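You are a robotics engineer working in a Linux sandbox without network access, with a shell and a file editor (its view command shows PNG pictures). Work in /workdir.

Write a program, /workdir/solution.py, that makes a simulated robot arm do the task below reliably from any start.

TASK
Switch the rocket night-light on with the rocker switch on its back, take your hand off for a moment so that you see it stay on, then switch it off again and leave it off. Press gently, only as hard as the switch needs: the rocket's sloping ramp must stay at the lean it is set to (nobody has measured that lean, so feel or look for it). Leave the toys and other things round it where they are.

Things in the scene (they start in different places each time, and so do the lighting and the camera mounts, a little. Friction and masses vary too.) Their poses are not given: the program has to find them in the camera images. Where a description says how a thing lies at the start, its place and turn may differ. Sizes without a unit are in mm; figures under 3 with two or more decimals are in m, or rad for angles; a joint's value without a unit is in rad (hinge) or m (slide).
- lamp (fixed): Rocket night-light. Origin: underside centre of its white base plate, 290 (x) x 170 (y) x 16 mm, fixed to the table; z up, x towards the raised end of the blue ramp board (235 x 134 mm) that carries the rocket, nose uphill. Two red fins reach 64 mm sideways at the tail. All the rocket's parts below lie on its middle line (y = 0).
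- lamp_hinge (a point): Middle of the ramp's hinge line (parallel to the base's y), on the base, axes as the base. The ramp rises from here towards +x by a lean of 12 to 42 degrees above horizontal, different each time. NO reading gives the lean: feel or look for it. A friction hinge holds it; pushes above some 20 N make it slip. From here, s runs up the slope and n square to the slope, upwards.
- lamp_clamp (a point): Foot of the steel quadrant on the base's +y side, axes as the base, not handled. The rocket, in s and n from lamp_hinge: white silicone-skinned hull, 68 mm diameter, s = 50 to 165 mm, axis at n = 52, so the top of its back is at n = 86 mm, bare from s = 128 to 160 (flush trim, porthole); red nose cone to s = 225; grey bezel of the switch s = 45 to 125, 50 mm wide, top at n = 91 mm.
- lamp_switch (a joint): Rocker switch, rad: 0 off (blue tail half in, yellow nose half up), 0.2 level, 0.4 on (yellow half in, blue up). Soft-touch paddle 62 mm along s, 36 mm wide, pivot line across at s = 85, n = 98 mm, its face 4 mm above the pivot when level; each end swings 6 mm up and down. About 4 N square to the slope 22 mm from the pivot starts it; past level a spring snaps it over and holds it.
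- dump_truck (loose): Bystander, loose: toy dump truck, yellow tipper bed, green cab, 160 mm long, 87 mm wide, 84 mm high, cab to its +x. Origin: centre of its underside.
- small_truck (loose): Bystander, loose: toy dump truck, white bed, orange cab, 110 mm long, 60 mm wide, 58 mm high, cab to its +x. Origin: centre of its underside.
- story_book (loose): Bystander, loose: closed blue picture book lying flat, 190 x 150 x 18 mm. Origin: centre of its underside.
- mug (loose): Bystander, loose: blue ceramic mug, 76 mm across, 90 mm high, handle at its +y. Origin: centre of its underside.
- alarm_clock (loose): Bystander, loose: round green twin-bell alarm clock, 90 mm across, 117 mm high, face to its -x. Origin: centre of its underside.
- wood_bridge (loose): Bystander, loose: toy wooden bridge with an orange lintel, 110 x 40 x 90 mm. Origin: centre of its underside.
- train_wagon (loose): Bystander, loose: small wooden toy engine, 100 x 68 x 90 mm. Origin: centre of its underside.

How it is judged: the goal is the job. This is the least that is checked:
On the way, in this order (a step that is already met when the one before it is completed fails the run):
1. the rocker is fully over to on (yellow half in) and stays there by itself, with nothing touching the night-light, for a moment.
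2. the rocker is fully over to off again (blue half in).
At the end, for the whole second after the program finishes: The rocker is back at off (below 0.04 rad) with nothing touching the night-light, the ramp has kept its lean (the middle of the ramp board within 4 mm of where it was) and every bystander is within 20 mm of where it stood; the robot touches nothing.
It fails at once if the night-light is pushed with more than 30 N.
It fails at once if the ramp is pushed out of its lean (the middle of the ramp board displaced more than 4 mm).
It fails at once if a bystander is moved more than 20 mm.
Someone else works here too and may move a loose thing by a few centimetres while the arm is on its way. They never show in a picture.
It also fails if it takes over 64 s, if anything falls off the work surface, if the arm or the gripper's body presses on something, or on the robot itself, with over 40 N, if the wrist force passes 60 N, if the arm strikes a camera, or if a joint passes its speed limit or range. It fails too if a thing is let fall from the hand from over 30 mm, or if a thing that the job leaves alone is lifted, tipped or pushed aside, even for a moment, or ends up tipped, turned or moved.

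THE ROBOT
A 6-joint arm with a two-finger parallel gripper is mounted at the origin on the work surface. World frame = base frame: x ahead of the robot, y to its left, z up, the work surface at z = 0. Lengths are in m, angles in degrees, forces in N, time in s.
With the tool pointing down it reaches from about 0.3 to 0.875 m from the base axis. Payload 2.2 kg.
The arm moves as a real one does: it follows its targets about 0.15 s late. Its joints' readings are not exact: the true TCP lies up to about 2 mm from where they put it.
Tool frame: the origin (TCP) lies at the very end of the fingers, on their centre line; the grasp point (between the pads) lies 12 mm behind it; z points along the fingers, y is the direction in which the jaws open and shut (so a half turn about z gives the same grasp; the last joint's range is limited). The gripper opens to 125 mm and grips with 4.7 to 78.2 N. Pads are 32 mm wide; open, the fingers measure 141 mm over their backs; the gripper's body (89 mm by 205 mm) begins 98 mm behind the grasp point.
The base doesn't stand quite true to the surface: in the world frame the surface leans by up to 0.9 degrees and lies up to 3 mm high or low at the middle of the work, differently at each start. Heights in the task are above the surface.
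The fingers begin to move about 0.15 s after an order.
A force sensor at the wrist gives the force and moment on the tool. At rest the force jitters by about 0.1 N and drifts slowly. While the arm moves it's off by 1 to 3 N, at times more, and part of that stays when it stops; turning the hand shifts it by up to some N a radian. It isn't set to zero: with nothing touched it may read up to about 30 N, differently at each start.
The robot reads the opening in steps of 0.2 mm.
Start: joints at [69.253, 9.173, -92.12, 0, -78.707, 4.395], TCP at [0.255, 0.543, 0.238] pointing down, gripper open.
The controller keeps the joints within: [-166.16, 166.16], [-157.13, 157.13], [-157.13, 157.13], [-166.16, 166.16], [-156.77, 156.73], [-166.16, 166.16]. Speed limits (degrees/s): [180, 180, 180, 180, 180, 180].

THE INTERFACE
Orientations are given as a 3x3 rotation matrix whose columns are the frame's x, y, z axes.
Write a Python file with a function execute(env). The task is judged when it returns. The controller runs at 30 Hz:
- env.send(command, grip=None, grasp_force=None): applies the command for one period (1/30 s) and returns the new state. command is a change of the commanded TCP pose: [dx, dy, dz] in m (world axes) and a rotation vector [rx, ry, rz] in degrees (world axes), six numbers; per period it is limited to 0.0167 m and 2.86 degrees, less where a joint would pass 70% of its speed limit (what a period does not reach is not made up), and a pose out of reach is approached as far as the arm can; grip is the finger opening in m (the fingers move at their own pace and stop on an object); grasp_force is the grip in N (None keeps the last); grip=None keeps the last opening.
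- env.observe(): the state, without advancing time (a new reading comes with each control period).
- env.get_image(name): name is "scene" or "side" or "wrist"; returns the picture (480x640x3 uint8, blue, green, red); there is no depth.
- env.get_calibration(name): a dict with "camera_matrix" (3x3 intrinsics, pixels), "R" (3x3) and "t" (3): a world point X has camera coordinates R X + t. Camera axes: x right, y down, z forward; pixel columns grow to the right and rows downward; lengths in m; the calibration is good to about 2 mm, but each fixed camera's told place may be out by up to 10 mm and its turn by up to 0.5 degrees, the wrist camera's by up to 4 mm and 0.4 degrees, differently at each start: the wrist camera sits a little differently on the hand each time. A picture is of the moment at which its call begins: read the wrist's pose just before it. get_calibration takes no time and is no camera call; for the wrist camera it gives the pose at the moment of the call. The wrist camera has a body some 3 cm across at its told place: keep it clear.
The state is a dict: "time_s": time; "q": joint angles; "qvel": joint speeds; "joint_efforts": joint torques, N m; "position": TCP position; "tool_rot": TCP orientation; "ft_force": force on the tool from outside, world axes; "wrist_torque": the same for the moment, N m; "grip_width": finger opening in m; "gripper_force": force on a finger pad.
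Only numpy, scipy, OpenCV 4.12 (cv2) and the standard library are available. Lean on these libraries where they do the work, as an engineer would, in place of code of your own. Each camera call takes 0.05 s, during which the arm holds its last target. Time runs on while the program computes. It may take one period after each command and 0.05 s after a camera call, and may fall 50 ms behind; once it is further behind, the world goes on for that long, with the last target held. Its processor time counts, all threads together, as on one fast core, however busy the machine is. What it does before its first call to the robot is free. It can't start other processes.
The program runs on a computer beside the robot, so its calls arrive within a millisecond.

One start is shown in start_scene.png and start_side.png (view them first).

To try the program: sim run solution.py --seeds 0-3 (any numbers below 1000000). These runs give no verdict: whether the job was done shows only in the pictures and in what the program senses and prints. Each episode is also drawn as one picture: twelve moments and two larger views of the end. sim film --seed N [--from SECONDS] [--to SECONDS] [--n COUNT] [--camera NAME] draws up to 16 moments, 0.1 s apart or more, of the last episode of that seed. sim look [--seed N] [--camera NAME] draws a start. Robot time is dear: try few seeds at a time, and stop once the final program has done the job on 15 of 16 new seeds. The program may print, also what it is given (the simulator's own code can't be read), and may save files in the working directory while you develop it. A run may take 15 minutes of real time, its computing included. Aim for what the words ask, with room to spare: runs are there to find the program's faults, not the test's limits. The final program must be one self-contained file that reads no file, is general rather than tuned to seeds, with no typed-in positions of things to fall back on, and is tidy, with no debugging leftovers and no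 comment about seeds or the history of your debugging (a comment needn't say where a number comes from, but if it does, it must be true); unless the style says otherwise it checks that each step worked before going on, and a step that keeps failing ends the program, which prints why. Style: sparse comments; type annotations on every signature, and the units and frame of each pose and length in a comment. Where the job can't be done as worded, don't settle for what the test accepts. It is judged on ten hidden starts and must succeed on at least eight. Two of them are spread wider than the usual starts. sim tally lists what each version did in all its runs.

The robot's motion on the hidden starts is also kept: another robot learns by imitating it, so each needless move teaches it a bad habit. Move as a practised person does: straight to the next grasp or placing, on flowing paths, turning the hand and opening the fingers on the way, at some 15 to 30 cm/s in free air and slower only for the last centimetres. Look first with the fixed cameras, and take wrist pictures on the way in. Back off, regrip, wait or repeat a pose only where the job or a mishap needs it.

View /workdir/start_scene.png

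View /workdir/start_side.png

```bash
cd /workdir; ls -la; sim --help; sim run --help; sim look --help; sim film --help; nproc; python3 -V
```

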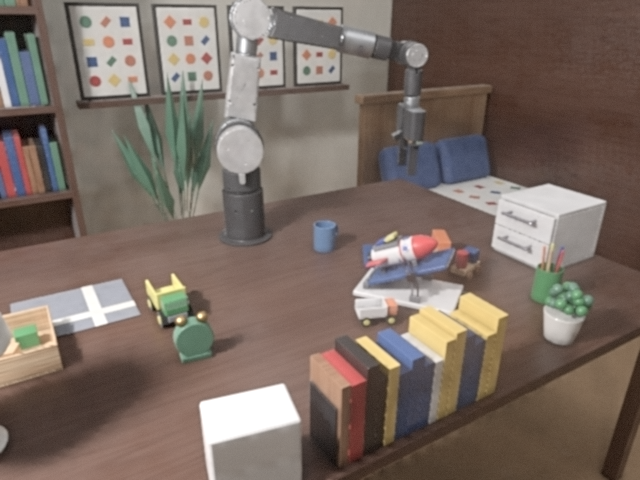

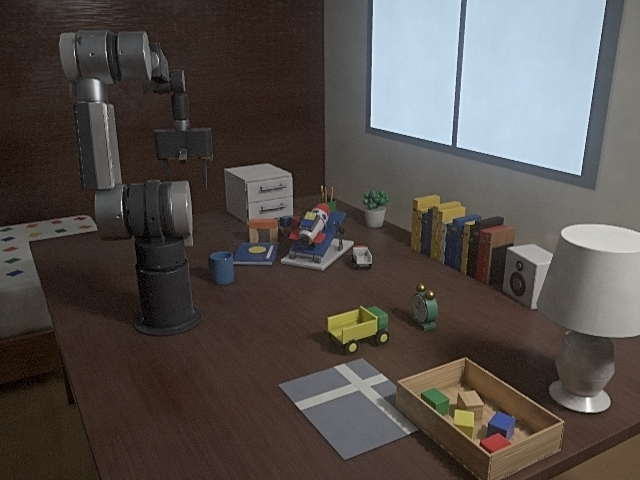

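```text
total 848
drwxr-xr-x  3 agent agent   4096 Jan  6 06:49 .
drwxr-xr-x 23 root  root    4096 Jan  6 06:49 ..
drwxr-xr-x  2 agent agent   4096 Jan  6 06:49 pics
-rw-r--r--  1 agent agent 399909 Jan  1  1970 start_scene.png
-rw-r--r--  1 agent agent 450969 Jan  1  1970 start_side.png
usage: sim [-h] {run,look,film,tally} ...

positional arguments:
  {run,look,film,tally}

options:
  -h, --help            show this help message and exit
usage: sim run [-h] [--seeds SEEDS] [--film] program

positional arguments:
  program

options:
  -h, --help     show this help message and exit
  --seeds SEEDS
  --film
usage: sim look [-h] [--seed SEED] [--camera CAMERA]

options:
  -h, --help       show this help message and exit
  --seed SEED
  --camera CAMERA
usage: sim film [-h] [--seed SEED] [--from START] [--to STOP] [--n N]
                [--camera CAMERA]

options:
  -h, --help       show this help message and exit
  --seed SEED
  --from START
  --to STOP
  --n N
  --camera CAMERA
4
Python 3.13.15
```

```bash
cd /workdir; for s in 0 1 2 3; do sim look --seed $s; done; sim look --seed 0 --camera wrist; ls -la pics; sim tally
```

```text
picture: /workdir/pics/look_1.png
picture: /workdir/pics/look_2.png
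picture: /workdir/pics/look_3.png
picture: /workdir/pics/look_4.png
picture: /workdir/pics/look_5.png
total 1996
drwxr-xr-x 2 agent agent   4096 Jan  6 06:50 .
drwxr-xr-x 3 agent agent   4096 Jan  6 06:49 ..
-rw-r--r-- 1 agent agent 401962 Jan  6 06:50 look_1.png
-rw-r--r-- 1 agent agent 414508 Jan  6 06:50 look_2.png
-rw-r--r-- 1 agent agent 416793 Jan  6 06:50 look_3.png
-rw-r--r-- 1 agent agent 403642 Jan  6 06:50 look_4.png
-rw-r--r-- 1 agent agent 388017 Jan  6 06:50 look_5.png
no runs yet
```

```bash
cd /workdir; python3 -c "
import cv2,numpy as np
a=[cv2.imread(f'pics/look_{i}.png') for i in range(1,6)]
print([x.shape for x in a])
cv2.imwrite('/tmp/m.png',np.vstack([np.hstack(a[:2]),np.hstack(a[2:4])]))"
```

View /tmp/m.png

View /workdir/pics/look_5.png

```text
[(480, 640, 3), (480, 640, 3), (480, 640, 3), (480, 640, 3), (480, 640, 3)]
```

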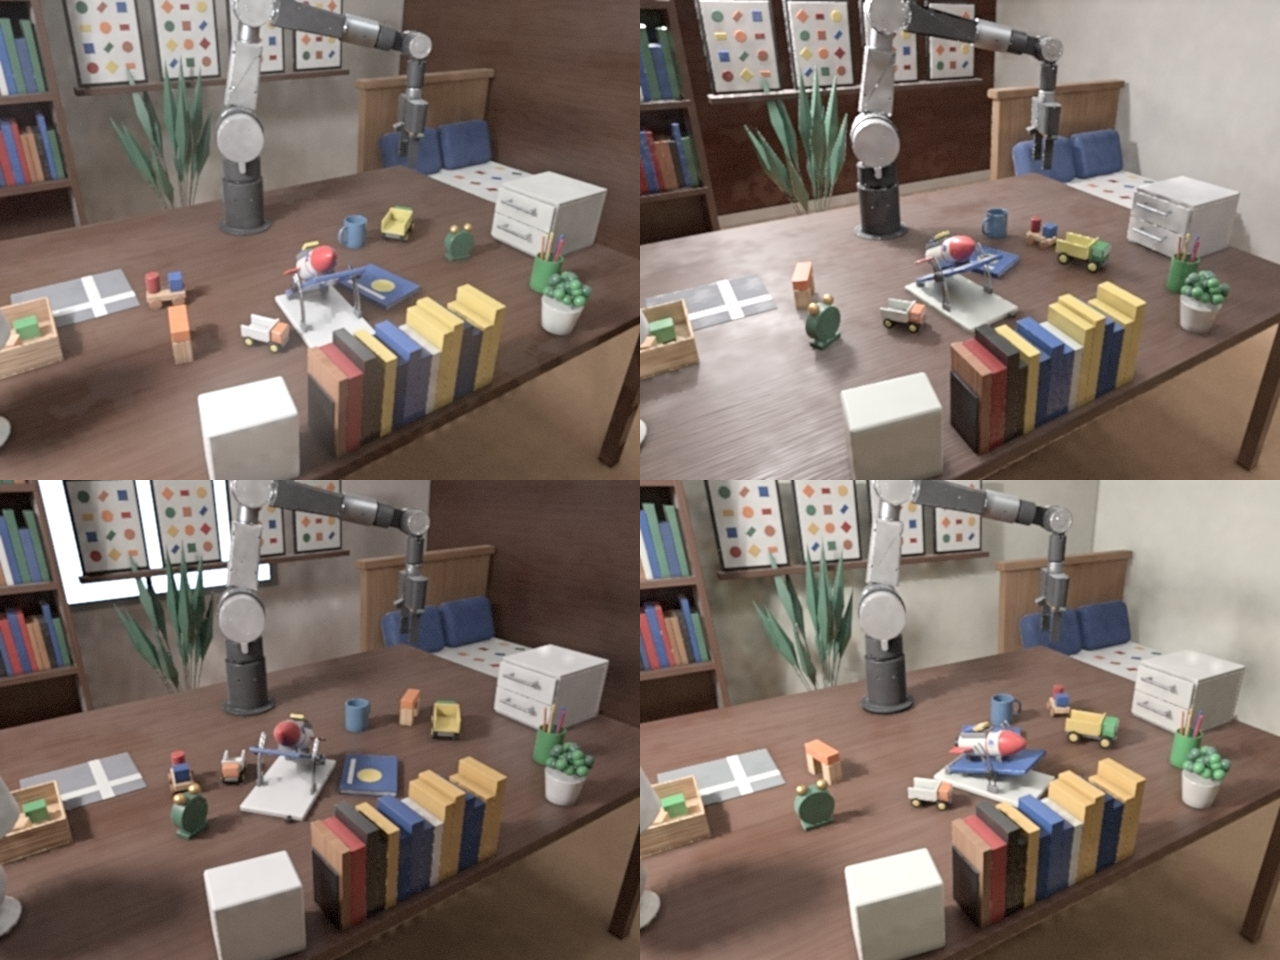

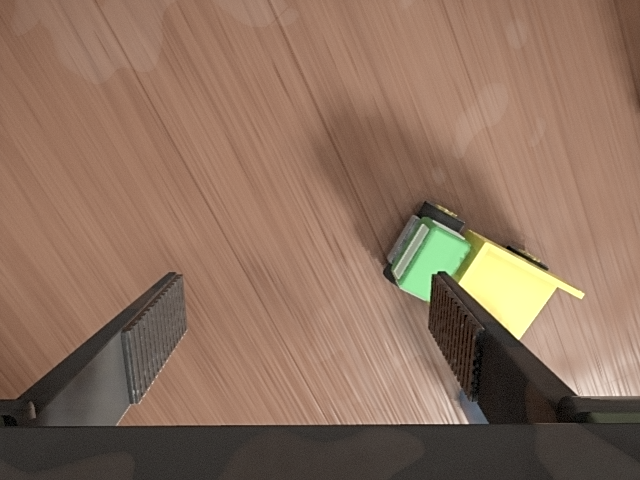

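```bash
cd /workdir; mkdir -p data; cat > grab.py <<'E'
import pickle, time, numpy as np
def execute(env):
    d={'state':env.observe()}
    for n in ('scene','side','wrist'):
        d[n]=(env.get_calibration(n),env.get_image(n))
    np.set_printoptions(precision=4,suppress=True)
    print(d['state']); 
    for n in ('scene','side','wrist'):
        c=d[n][0]; print(n,c,-np.array(c['R']).T@c['t'])
    f='data/g_%d.pkl'%int(abs(d['scene'][0]['t'][0])*1e6)
    pickle.dump(d,open(f,'wb')); print(f)
E
sim run grab.py --seeds 0-3; ls data pics
```

```text
seed 0: ran (1.45 s)
  peaks (forces smoothed over 0.04 s; joint_speed as a share of its limit): {'wrist_N': 0.8, 'joint_speed': 0.0}
  printed:
    {'time_s': 0.0, 'q': array([ 69.2577,   9.5302, -92.6865,   0.1361, -78.6887,   4.3919]), 'qvel': array([ 0.0229,  0.3547, -0.7448,  0.0655, -0.2442,  0.0135]), 'joint_efforts': array([ -0.0456, -40.0606,  29.8392,  -1.8248,  -0.1528,   0.0075]), 'position': array([0.252 , 0.5383, 0.2294]), 'tool_rot': array([[ 0.4251,  0.9051, -0.0078],
           [ 0.905 , -0.4252, -0.014 ],
           [-0.0159, -0.0011, -0.9999]]), 'ft_force': array([  3.7797,   7.3101, -12.2474]), 'wrist_torque': array([ 0.1781, -0.2235, -0.0775]), 'gripper_force': 0.0, 'grip_width': 0.12509499999999998}
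    scene {'camera_matrix': array([[514.3218,   0.    , 321.2963],
           [  0.    , 514.3218, 247.4463],
           [  0.    ,   0.    ,   1.    ]]), 'R': array([[ 0.5209,  0.8536,  0.012 ],
           [ 0.3698, -0.213 , -0.9044],
           [-0.7694,  0.4755, -0.4265]]), 't': array([-0.2873, -0.0645,  1.9138])} [ 1.6459 -0.6785  0.7614]
    side {'camera_matrix': array([[590.5928,   0.    , 312.4337],
           [  0.    , 590.5928, 244.145 ],
           [  0.    ,   0.    ,   1.    ]]), 'R': array([[ 0.8775, -0.4795,  0.0012],
           [-0.1626, -0.2998, -0.94  ],
           [ 0.4511,  0.8247, -0.3411]]), 't': array([-0.4379,  0.197 ,  1.7468])} [-0.3718 -1.5915  0.7815]
    wrist {'camera_matrix': array([[424.9485,   0.    , 319.2909],
           [  0.    , 424.9485, 241.5317],
           [  0.    ,   0.    ,   1.    ]]), 'R': array([[ 0.9051, -0.4252, -0.0022],
           [-0.4088, -0.8715,  0.2709],
           [-0.1171, -0.2443, -0.9626]]), 't': array([-0.006 ,  0.5363,  0.6011])} [0.295  0.6116 0.4333]
    data/g_287298.pkl
seed 1: ran (1.45 s)
  peaks (forces smoothed over 0.04 s; joint_speed as a share of its limit): {'wrist_N': 0.13, 'joint_speed': 0.0}
  printed:
    {'time_s': 0.0, 'q': array([ 69.2641,   9.1753, -92.7113,   0.143 , -78.694 ,   4.3952]), 'qvel': array([-0.01  ,  0.0504, -0.148 ,  0.0034,  0.1699,  0.0902]), 'joint_efforts': array([ -0.491 , -43.8423,  30.2429,  -1.9034,  -0.1   ,   0.0174]), 'position': array([0.2521, 0.5388, 0.2328]), 'tool_rot': array([[ 0.4251,  0.9051, -0.0059],
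           [ 0.9051, -0.4252, -0.0086],
           [-0.0103, -0.0017, -0.9999]]), 'ft_force': array([ 1.1012, -6.9365, -3.1573]), 'wrist_torque': array([-0.0671,  0.0351, -0.0869]), 'gripper_force': 0.0, 'grip_width': 0.12509499999999998}
    scene {'camera_matrix': array([[514.3218,   0.    , 321.2963],
           [  0.    , 514.3218, 247.4463],
           [  0.    ,   0.    ,   1.    ]]), 'R': array([[ 0.5314,  0.8471,  0.0032],
           [ 0.343 , -0.2117, -0.9151],
           [-0.7746,  0.4874, -0.4031]]), 't': array([-0.2978, -0.0669,  1.908 ])} [ 1.6591 -0.6918  0.7088]
    side {'camera_matrix': array([[590.5928,   0.    , 312.4337],
           [  0.    , 590.5928, 244.145 ],
           [  0.    ,   0.    ,   1.    ]]), 'R': array([[ 0.8696, -0.4924, -0.0369],
           [-0.2093, -0.2998, -0.9308],
           [ 0.4472,  0.8171, -0.3638]]), 't': array([-0.428 ,  0.2157,  1.7431])} [-0.3622 -1.5704  0.819 ]
    wrist {'camera_matrix': array([[424.9485,   0.    , 319.2909],
           [  0.    , 424.9485, 241.5317],
           [  0.    ,   0.    ,   1.    ]]), 'R': array([[ 0.9052, -0.4251, -0.0027],
           [-0.4093, -0.8732,  0.2646],
           [-0.1148, -0.2384, -0.9644]]), 't': array([-0.0058,  0.5384,  0.6016])} [0.2947 0.6111 0.4377]
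    data/g_297826.pkl
seed 2: ran (1.45 s)
  peaks (forces smoothed over 0.04 s; joint_speed as a share of its limit): {'wrist_N': 0.82, 'joint_speed': 0.0}
  printed:
    {'time_s': 0.0, 'q': array([ 69.2587,   9.5326, -92.6867,   0.1345, -78.7107,   4.396 ]), 'qvel': array([-0.1024,  0.3275, -0.5062,  0.1531, -0.1186, -0.0877]), 'joint_efforts': array([  0.0635, -40.2391,  29.804 ,  -1.8081,  -0.1421,  -0.0135]), 'position': array([0.252 , 0.5382, 0.2294]), 'tool_rot': array([[ 0.4252,  0.9051, -0.0079],
           [ 0.905 , -0.4252, -0.0144],
           [-0.0164, -0.001 , -0.9999]]), 'ft_force': array([ -0.2822,  -2.6699, -10.5017]), 'wrist_torque': array([ 0.1025,  0.1382, -0.0366]), 'gripper_force': 0.0, 'grip_width': 0.12509499999999998}
    scene {'camera_matrix': array([[514.3218,   0.    , 321.2963],
           [  0.    , 514.3218, 247.4463],
           [  0.    ,   0.    ,   1.    ]]), 'R': array([[ 0.5163,  0.8563, -0.0091],
           [ 0.3613, -0.2274, -0.9043],
           [-0.7765,  0.4637, -0.4268]]), 't': array([-0.2772, -0.0818,  1.9178])} [ 1.6618 -0.6705  0.742 ]
    side {'camera_matrix': array([[590.5928,   0.    , 312.4337],
           [  0.    , 590.5928, 244.145 ],
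           [  0.    ,   0.    ,   1.    ]]), 'R': array([[ 0.8723, -0.4888,  0.0098],
           [-0.1638, -0.3112, -0.9361],
           [ 0.4607,  0.815 , -0.3515]]), 't': array([-0.448 ,  0.2069,  1.7406])} [-0.3771 -1.5732  0.8099]
    wrist {'camera_matrix': array([[424.9485,   0.    , 319.2909],
           [  0.    , 424.9485, 241.5317],
           [  0.    ,   0.    ,   1.    ]]), 'R': array([[ 0.9051, -0.4252, -0.0021],
           [-0.4088, -0.8714,  0.2712],
           [-0.1172, -0.2446, -0.9625]]), 't': array([-0.006 ,  0.536 ,  0.6012])} [0.295  0.6116 0.4333]
    data/g_277155.pkl
seed 3: ran (1.45 s)
  peaks (forces smoothed over 0.04 s; joint_speed as a share of its limit): {'wrist_N': 0.16, 'joint_speed': 0.0}
  printed:
    {'time_s': 0.0, 'q': array([ 69.248 ,   9.1745, -92.1255,   0.1335, -78.704 ,   4.3944]), 'qvel': array([-0.0538,  0.0592,  0.0667,  0.046 , -0.0455, -0.0684]), 'joint_efforts': array([  0.5717, -44.5077,  33.8594,  -1.7366,  -0.0131,  -0.0025]), 'position': array([0.2541, 0.5434, 0.2383]), 'tool_rot': array([[ 0.4253,  0.905 , -0.0022],
           [ 0.905 , -0.4253,  0.0007],
           [-0.0002, -0.0023, -1.    ]]), 'ft_force': array([ 3.4406, -0.0284,  0.2928]), 'wrist_torque': array([-0.0056, -0.0444, -0.0173]), 'gripper_force': 0.0, 'grip_width': 0.12509499999999998}
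    scene {'camera_matrix': array([[514.3218,   0.    , 321.2963],
           [  0.    , 514.3218, 247.4463],
           [  0.    ,   0.    ,   1.    ]]), 'R': array([[ 0.5162,  0.8564,  0.0047],
           [ 0.3823, -0.2255, -0.8961],
           [-0.7664,  0.4644, -0.4438]]), 't': array([-0.274 , -0.1043,  1.9203])} [ 1.6531 -0.6805  0.7601]
    side {'camera_matrix': array([[590.5928,   0.    , 312.4337],
           [  0.    , 590.5928, 244.145 ],
           [  0.    ,   0.    ,   1.    ]]), 'R': array([[ 0.8713, -0.4902,  0.0251],
           [-0.1461, -0.3078, -0.9402],
           [ 0.4686,  0.8154, -0.3398]]), 't': array([-0.4322,  0.1864,  1.7244])} [-0.4042 -1.5606  0.7721]
    wrist {'camera_matrix': array([[424.9485,   0.    , 319.2909],
           [  0.    , 424.9485, 241.5317],
           [  0.    ,   0.    ,   1.    ]]), 'R': array([[ 0.9051, -0.4253, -0.0033],
           [-0.4105, -0.8755,  0.2548],
           [-0.1113, -0.2293, -0.967 ]]), 't': array([-0.0053,  0.5457,  0.6031])} [0.2959 0.6138 0.4441]
    data/g_274042.pkl
4 run
data:
g_274042.pkl
g_277155.pkl
g_287298.pkl
g_297826.pkl

pics:
look_1.png
look_2.png
look_3.png
look_4.png
look_5.png
```

```bash
cd /workdir; cat > crop.py <<'E'
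import cv2,numpy as np,pickle,glob
rows=[]
for f in ['287298','297826','277155','274042']:
    d=pickle.load(open(f'data/g_{f}.pkl','rb')); r=[]
    for n in ('scene','side'):
        c,im=d[n]; p=c['camera_matrix']@(c['R']@[.6,.05,.08]+c['t']); u,v=(p[:2]/p[2]).astype(int)
        r.append(cv2.resize(im[v-60:v+60,u-90:u+90],None,fx=4,fy=4,interpolation=cv2.INTER_CUBIC))
    rows.append(np.hstack(r))
cv2.imwrite('/tmp/m.png',np.vstack(rows))
E
python3 crop.py
```

View /tmp/m.png

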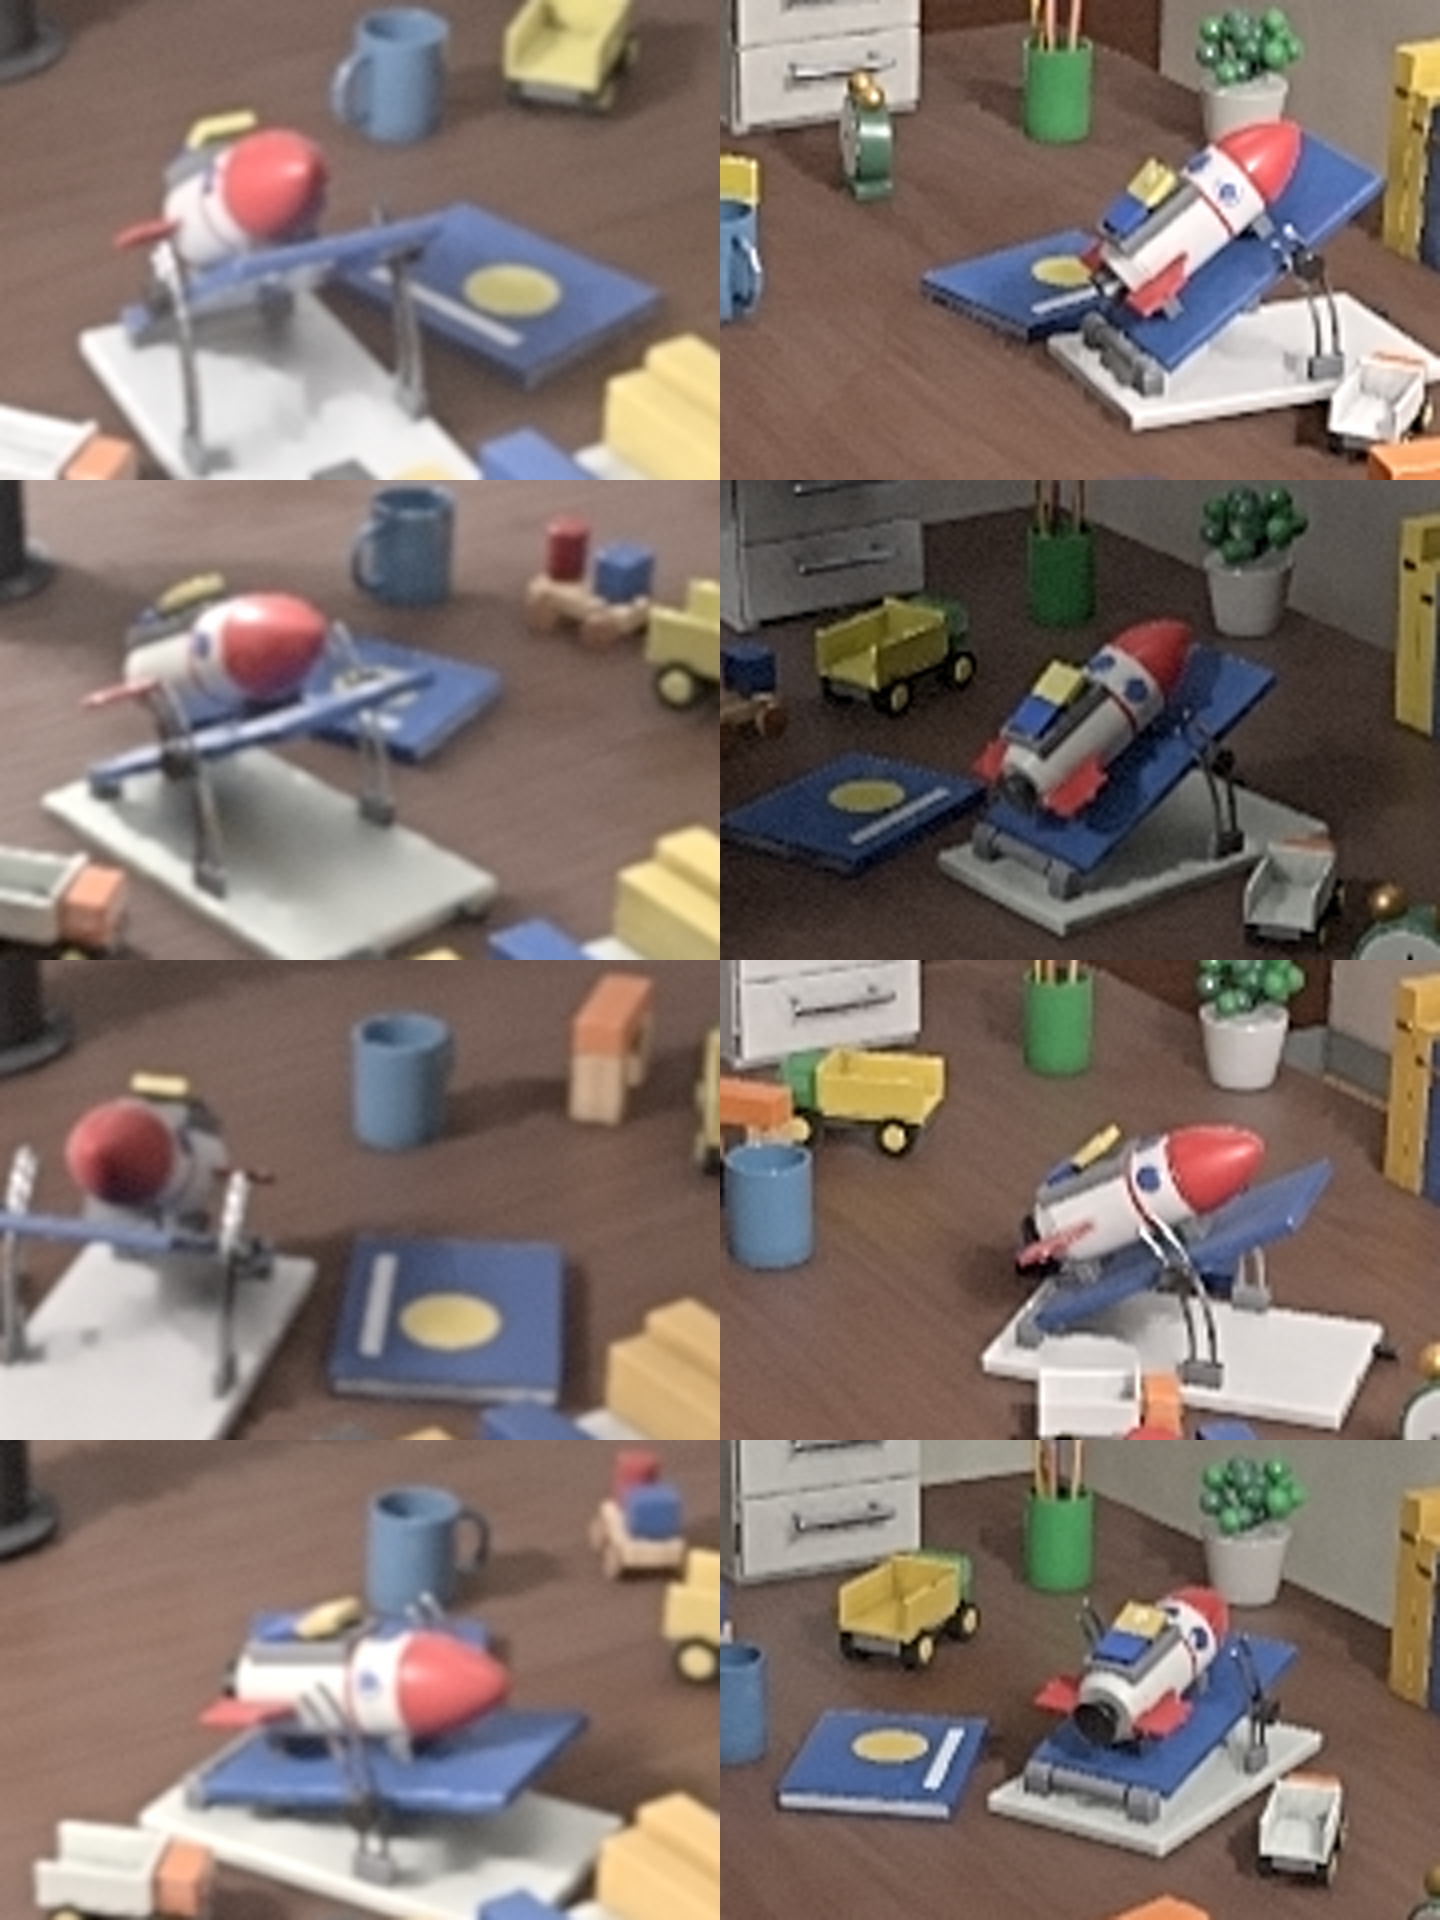

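```bash
cd /workdir; cat > coarse.py <<'E'
import cv2,numpy as np,pickle,glob,time
def maps(im):
    b,g,r=cv2.split(im.astype(np.float32)+4)
    mx=np.maximum(np.maximum(b,g),r)
    ramp=lambda v,a,c:np.clip((v-a)/(c-a),0,1)
    red=ramp((r-np.maximum(g,b)-1.0*np.abs(g-b))/mx,.2,.35)*ramp(mx,40,70)
    yel=ramp((np.minimum(r,g)-b-np.abs(r-g)*.5)/mx,.1,.25)
    blu=ramp((b-r)/mx,.15,.35)
    return red,yel,blu
if __name__=='__main__':
  rows=[]
  for f in ['287298','297826','277155','274042']:
    d=pickle.load(open(f'data/g_{f}.pkl','rb')); r=[]
    for n in ('scene','side'):
        c,im=d[n]; red,yel,blu=maps(im)
        r.append((np.dstack([blu,yel,red])*255).astype(np.uint8))
    rows.append(np.hstack(r))
  cv2.imwrite('/tmp/m.png',np.vstack(rows))
E
python3 coarse.py
```

View /tmp/m.png

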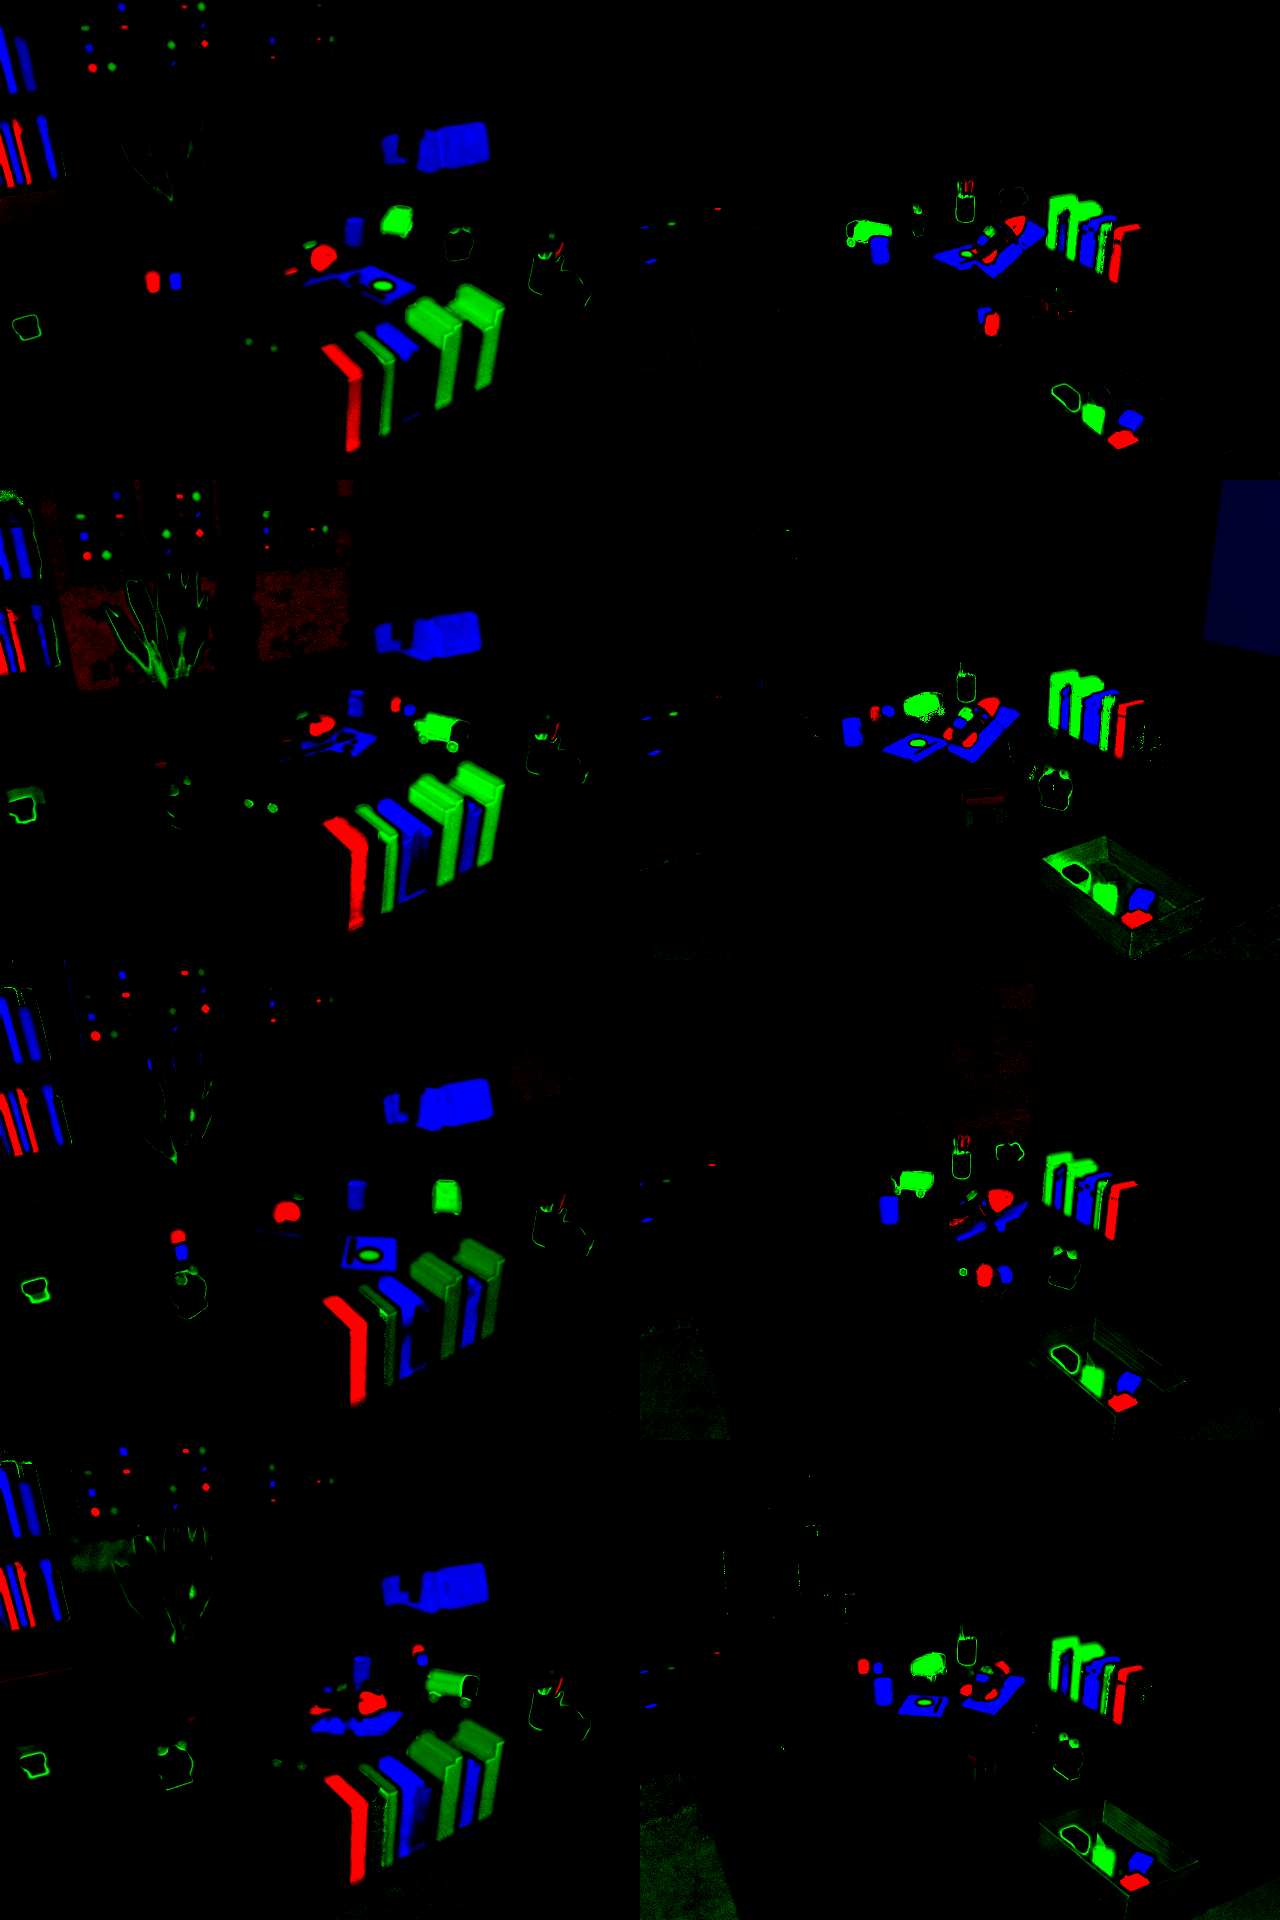

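```bash
cd /workdir; cat > explore.py <<'E'
import cv2,numpy as np,pickle,itertools
from scipy.spatial.transform import Rotation as Rot
def maps(im):
    b,g,r=cv2.split(im.astype(np.float32)+4)
    mx=np.maximum(np.maximum(b,g),r)
    ramp=lambda v,a,c:np.clip((v-a)/(c-a),0,1)
    red=ramp((r-np.maximum(g,b)-1.0*np.abs(g-b))/mx,.2,.35)*ramp(mx,40,70)
    yel=ramp((np.minimum(r,g)-b-np.abs(r-g)*.5)/mx,.1,.25)
    blu=ramp((b-r)/mx,.15,.35)
    return red,yel,blu
def P(c): return c['camera_matrix']@np.c_[c['R'],c['t']]
def proj(Pm,X):
    h=X@Pm[:,:3].T+Pm[:,3]; return h[...,:2]/h[...,2:]
def axes(yaw,lean): return Rot.from_euler('ZY',[yaw,-lean]).as_matrix()
def coarse(views):
    Ps=[P(c) for c,_ in views]; ms=[maps(im) for _,im in views]; bl=[]
    for m in ms:
        n,_,st,ce=cv2.connectedComponentsWithStats((m[0]>.5).astype(np.uint8))
        bl.append([ce[i] for i in range(1,n) if 40<st[i,4]<1200])
    ms=[[cv2.GaussianBlur(x,(0,0),2.5) for x in m] for m in ms]
    pts=[(np.array([[100,0,104]]),1,3),(np.array([[70,0,99]]),2,1),(np.array([[62,50,52],[62,-50,52]]),0,1),
         (np.array([[s,y,8] for s in range(20,230,30) for y in (-55,55)]),2,1)]
    best=(-1,)
    for a,b in itertools.product(*bl):
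        X=cv2.triangulatePoints(*Ps,a,b)[:,0]; X=X[:3]/X[3]
        e=max(np.linalg.norm(proj(p,X)-u) for p,u in zip(Ps,(a,b)))
        if e>10 or not .09<X[2]<.24: continue
        for yaw in np.radians(range(-180,180,4)):
            for lean in np.radians(range(12,43,3)):
                A=axes(yaw,lean); o=X-A@[.188,0,.052]; sc=-((o[2]-.028)/.04)**2
                for p,m in zip(Ps,ms):
                    for q,k,w in pts:
                        uv=np.clip(proj(p,o+q@A.T/1000).round().astype(int),0,[639,479]); sc+=w*m[k][uv[:,1],uv[:,0]].mean()
                if sc>best[0]: best=(sc,o,yaw,lean,e)
    return best
def execute(env):
    views=[(env.get_calibration(n),env.get_image(n)) for n in('scene','side')]
    sc,o,yaw,lean,e=coarse(views); print(sc,o,np.degrees([yaw,lean]),e)
    A=axes(yaw,lean); st=env.observe(); cp,cR=st['position'].copy(),st['tool_rot'].copy(); log=[];shots=[]
    def shot(tag):
        s=env.observe(); shots.append((tag,s,env.get_calibration('wrist'),env.get_image('wrist')))
    def go(p,R,T,pics=()):
        nonlocal cp,cR
        p0,R0=cp,cR; rv=Rot.from_matrix(R@R0.T).as_rotvec(); N=int(T*30)
        for i in range(1,N+1):
            u=i/N; u=u*u*(3-2*u); q=p0+(p-p0)*u; Q=Rot.from_rotvec(rv*u).as_matrix()@R0
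            s=env.send(np.r_[q-cp,Rot.from_matrix(Q@cR.T).as_rotvec(degrees=True)],grip=0.0); cp,cR=q,Q; log.append((s,cp,cR))
            if i/N in pics: shot('mv')
    R=A@np.diag([1,-1,-1.])
    go(o+A@[.1,0,.25],R,3,(.6,.7,.8,.9)); go(cp,cR,.5); shot('a')
    go(o+A@[.1,0,.15],R,1); go(cp,cR,.5); shot('b')
    R2=Rot.from_rotvec(A[:,2]*np.pi/2).as_matrix()@R
    R2=Rot.from_rotvec(A[:,0]*-.5).as_matrix()@R2
    go(o+A@[.11,.1,.2],R2,2); go(cp,cR,.5); shot('c')
    f='data/e_%d.pkl'%int(abs(views[0][0]['t'][0])*1e6); print(f)
    pickle.dump(dict(views=views,shots=shots,log=log,pose=(o,yaw,lean)),open(f,'wb'))
if __name__=='__main__':
  for f in ['287298','297826','277155','274042']:
    d=pickle.load(open(f'data/g_{f}.pkl','rb')); sc,o,y,l,e=coarse([d['scene'],d['side']]); print(sc,o,np.degrees([y,l]),e)
E
time python3 explore.py
```

```text
4.335607350201549 [ 0.57355004 -0.06833128  0.03593615] [-8. 39.] 3.249822788152515
5.598184736135294 [ 0.4897793  -0.04500809  0.02627109] [ 4. 33.] 0.11863166058658473
2.511777604684153 [ 0.51620356 -0.04448397  0.03124256] [-48.  33.] 1.3428841153499202
4.228410875115024 [ 0.57215361 -0.02556545  0.02202615] [24. 21.] 0.8527035847342211

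real	0m2.345s
user	0m2.830s
sys	0m0.232s
```

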